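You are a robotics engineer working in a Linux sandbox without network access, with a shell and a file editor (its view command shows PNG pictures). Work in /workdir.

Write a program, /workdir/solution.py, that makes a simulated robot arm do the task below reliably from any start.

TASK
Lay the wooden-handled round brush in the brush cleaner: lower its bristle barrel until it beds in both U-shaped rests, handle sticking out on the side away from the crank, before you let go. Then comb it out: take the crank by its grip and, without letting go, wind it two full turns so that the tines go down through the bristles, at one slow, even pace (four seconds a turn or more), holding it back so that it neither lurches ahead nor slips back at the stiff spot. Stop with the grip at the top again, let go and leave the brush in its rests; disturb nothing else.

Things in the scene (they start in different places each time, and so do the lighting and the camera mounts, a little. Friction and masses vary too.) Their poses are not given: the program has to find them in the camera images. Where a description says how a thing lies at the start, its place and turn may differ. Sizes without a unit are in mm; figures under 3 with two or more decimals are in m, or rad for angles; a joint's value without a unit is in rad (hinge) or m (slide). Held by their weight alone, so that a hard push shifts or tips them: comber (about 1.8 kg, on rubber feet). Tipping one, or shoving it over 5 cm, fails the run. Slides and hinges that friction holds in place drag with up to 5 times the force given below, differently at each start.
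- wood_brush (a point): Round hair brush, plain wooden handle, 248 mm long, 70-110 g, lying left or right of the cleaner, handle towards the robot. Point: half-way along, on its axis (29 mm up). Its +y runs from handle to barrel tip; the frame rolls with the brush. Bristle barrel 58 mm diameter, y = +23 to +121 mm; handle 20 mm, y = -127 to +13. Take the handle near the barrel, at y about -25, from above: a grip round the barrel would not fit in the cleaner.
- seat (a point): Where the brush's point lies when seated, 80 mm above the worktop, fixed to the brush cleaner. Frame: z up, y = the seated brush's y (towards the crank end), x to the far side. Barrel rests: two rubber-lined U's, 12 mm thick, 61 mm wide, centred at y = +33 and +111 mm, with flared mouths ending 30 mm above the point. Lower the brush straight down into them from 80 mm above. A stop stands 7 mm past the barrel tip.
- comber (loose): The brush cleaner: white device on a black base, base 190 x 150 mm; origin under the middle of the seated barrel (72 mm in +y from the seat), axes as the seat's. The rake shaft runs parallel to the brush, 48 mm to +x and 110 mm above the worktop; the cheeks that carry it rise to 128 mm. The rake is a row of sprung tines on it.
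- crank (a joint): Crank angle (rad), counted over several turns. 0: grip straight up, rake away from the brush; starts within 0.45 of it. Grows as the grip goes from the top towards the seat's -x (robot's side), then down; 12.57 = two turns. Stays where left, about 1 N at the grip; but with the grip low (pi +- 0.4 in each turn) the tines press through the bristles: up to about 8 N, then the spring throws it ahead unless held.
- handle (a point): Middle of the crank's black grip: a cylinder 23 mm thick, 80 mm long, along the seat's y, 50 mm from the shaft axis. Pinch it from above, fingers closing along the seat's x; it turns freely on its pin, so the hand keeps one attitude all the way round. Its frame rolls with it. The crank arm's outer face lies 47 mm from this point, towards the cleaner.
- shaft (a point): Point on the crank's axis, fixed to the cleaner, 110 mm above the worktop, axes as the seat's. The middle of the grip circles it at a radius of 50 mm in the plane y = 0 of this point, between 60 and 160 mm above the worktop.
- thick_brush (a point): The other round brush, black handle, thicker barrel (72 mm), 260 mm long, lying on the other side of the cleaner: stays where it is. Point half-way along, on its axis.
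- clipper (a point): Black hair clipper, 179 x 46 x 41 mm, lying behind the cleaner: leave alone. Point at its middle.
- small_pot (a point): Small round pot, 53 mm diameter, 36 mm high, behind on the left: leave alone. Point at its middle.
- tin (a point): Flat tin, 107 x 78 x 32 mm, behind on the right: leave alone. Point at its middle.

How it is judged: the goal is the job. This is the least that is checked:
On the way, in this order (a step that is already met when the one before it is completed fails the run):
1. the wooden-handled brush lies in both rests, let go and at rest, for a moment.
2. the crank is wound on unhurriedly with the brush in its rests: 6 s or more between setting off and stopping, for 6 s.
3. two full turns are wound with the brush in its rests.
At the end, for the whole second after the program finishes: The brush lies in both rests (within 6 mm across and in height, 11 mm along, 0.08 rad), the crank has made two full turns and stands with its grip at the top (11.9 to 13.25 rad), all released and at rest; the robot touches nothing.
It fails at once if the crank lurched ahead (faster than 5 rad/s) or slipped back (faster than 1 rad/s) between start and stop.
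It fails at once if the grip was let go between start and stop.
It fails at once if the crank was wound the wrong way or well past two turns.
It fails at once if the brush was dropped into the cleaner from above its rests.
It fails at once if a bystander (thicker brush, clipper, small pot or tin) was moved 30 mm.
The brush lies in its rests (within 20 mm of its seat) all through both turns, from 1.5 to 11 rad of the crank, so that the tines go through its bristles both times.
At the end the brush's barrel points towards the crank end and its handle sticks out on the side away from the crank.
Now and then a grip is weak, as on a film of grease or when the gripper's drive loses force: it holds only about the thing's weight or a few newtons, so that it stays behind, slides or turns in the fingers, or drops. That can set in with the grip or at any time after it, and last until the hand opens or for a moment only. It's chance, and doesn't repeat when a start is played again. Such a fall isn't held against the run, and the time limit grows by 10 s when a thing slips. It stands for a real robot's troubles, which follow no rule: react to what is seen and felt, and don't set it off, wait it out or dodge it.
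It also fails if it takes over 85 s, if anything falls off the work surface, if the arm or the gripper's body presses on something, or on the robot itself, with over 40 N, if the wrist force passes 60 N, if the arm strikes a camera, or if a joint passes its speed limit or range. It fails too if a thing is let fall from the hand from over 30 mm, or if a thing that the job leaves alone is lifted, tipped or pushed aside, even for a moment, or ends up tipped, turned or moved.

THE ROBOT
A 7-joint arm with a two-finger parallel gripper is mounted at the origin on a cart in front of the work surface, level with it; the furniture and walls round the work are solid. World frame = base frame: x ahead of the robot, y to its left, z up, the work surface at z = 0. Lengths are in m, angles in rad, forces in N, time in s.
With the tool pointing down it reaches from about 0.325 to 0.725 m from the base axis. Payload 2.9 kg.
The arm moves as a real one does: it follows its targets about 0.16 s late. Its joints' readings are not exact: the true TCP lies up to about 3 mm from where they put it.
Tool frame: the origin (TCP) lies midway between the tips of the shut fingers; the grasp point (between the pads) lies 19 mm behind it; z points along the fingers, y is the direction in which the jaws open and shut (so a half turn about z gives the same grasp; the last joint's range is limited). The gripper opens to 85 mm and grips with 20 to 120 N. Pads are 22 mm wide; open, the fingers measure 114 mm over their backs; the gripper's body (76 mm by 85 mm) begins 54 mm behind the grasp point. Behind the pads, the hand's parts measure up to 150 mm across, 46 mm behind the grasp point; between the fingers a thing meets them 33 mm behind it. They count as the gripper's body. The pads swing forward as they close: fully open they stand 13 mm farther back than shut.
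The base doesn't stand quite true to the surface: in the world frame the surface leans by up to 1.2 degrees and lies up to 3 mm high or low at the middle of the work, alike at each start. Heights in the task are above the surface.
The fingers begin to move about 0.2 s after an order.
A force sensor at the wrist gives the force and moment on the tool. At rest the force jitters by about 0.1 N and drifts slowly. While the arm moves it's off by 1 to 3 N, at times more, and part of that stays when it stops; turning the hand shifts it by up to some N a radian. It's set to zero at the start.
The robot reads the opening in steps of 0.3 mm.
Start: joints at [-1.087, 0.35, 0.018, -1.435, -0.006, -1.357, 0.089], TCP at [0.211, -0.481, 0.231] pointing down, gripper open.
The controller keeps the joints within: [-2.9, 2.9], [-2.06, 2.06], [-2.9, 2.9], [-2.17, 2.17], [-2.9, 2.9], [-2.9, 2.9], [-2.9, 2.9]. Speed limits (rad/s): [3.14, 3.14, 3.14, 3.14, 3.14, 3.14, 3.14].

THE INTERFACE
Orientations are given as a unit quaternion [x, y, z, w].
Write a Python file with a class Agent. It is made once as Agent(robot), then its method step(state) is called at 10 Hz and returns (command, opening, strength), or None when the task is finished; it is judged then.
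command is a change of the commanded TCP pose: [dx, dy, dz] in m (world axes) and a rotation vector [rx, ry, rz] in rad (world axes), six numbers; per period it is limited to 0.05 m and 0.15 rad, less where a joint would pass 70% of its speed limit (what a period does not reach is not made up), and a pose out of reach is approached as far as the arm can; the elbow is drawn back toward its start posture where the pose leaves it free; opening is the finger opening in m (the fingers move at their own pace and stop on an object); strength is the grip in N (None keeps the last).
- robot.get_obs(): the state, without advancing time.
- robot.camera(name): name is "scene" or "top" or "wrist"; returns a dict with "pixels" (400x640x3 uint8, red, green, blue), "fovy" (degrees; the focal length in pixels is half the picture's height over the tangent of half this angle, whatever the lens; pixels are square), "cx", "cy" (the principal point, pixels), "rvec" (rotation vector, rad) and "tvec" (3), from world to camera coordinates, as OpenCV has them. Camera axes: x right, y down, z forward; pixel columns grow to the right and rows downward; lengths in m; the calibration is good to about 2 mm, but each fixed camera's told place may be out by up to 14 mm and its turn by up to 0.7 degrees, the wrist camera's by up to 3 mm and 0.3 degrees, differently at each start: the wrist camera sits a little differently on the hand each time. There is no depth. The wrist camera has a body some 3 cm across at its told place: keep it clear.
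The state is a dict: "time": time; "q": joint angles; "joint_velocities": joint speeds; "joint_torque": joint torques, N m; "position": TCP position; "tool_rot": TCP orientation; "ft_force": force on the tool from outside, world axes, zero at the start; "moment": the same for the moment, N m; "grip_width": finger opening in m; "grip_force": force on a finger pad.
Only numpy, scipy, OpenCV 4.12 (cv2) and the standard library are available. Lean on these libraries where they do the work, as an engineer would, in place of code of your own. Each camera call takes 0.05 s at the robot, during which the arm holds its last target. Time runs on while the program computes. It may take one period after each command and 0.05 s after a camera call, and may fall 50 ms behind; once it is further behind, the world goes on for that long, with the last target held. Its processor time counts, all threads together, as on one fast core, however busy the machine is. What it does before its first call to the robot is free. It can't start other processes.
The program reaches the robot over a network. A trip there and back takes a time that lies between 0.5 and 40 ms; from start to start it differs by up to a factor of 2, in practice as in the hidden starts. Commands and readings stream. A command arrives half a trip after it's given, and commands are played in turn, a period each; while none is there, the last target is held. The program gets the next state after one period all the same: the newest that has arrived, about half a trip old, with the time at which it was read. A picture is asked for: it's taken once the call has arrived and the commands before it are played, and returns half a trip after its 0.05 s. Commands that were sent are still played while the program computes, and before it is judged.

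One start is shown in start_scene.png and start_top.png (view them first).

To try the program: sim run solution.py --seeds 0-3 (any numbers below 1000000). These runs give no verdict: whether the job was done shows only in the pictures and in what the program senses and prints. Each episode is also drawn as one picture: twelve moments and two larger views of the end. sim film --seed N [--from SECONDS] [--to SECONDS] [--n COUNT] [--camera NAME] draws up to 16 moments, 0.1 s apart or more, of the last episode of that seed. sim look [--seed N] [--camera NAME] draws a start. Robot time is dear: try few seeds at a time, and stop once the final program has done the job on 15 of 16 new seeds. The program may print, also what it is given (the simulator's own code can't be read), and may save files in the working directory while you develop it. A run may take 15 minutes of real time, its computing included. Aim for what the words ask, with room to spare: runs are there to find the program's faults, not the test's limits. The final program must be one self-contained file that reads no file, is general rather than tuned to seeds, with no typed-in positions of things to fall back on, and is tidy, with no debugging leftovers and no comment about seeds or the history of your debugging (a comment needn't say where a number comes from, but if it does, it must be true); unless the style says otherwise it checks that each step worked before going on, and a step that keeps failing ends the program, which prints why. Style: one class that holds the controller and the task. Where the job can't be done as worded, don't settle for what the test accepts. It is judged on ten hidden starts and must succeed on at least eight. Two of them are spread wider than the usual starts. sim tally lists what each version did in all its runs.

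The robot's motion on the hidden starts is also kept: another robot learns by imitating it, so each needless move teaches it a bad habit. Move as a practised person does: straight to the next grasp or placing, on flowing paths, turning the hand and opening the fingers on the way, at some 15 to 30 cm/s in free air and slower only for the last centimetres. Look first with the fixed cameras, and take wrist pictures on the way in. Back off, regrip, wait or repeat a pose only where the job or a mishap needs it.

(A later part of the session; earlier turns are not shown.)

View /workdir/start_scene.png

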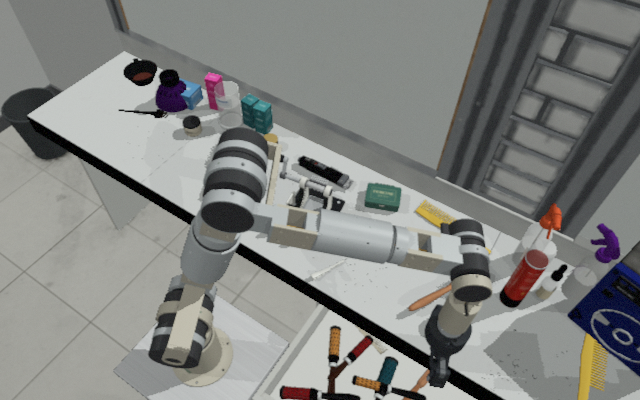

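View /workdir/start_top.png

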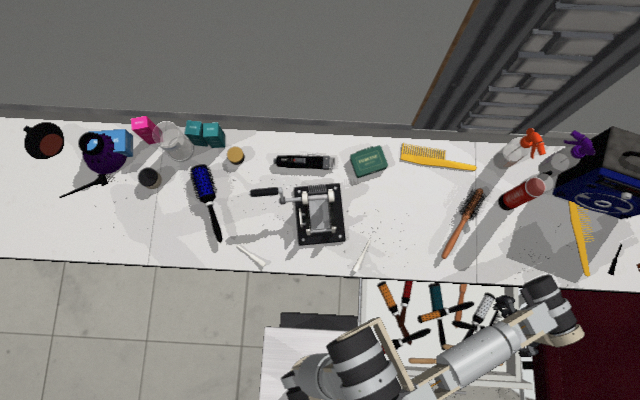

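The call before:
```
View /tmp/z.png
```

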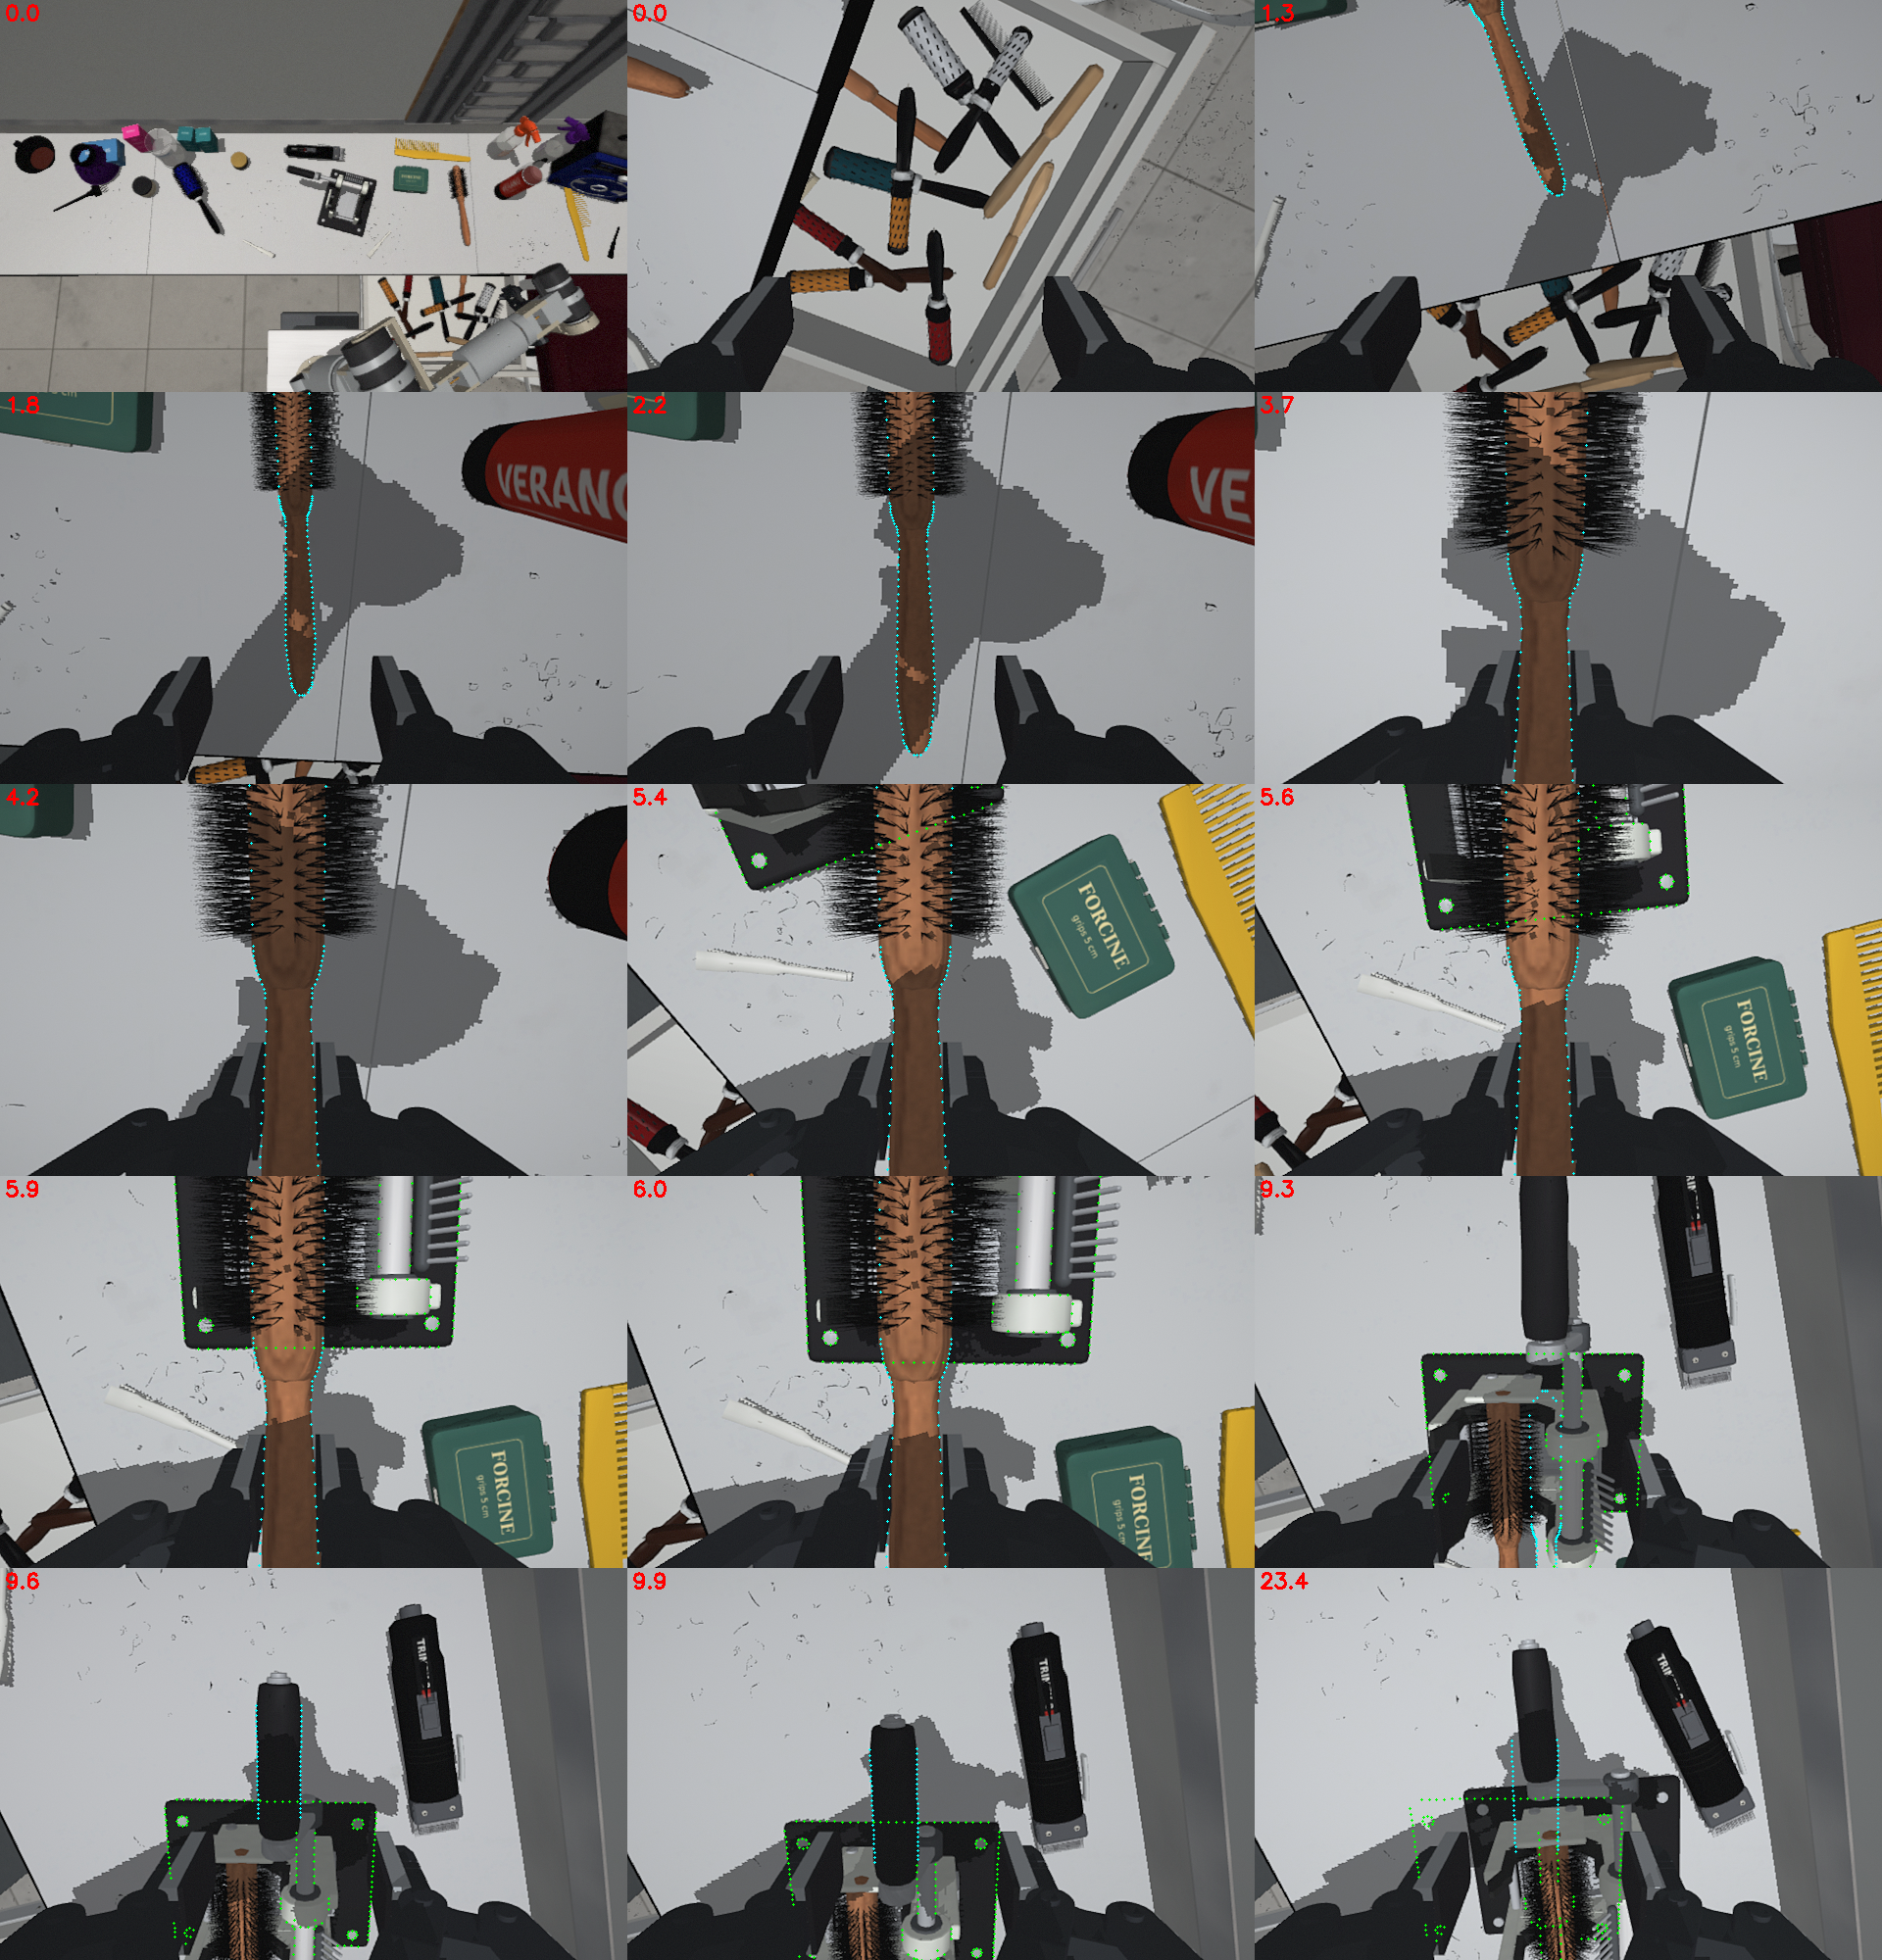

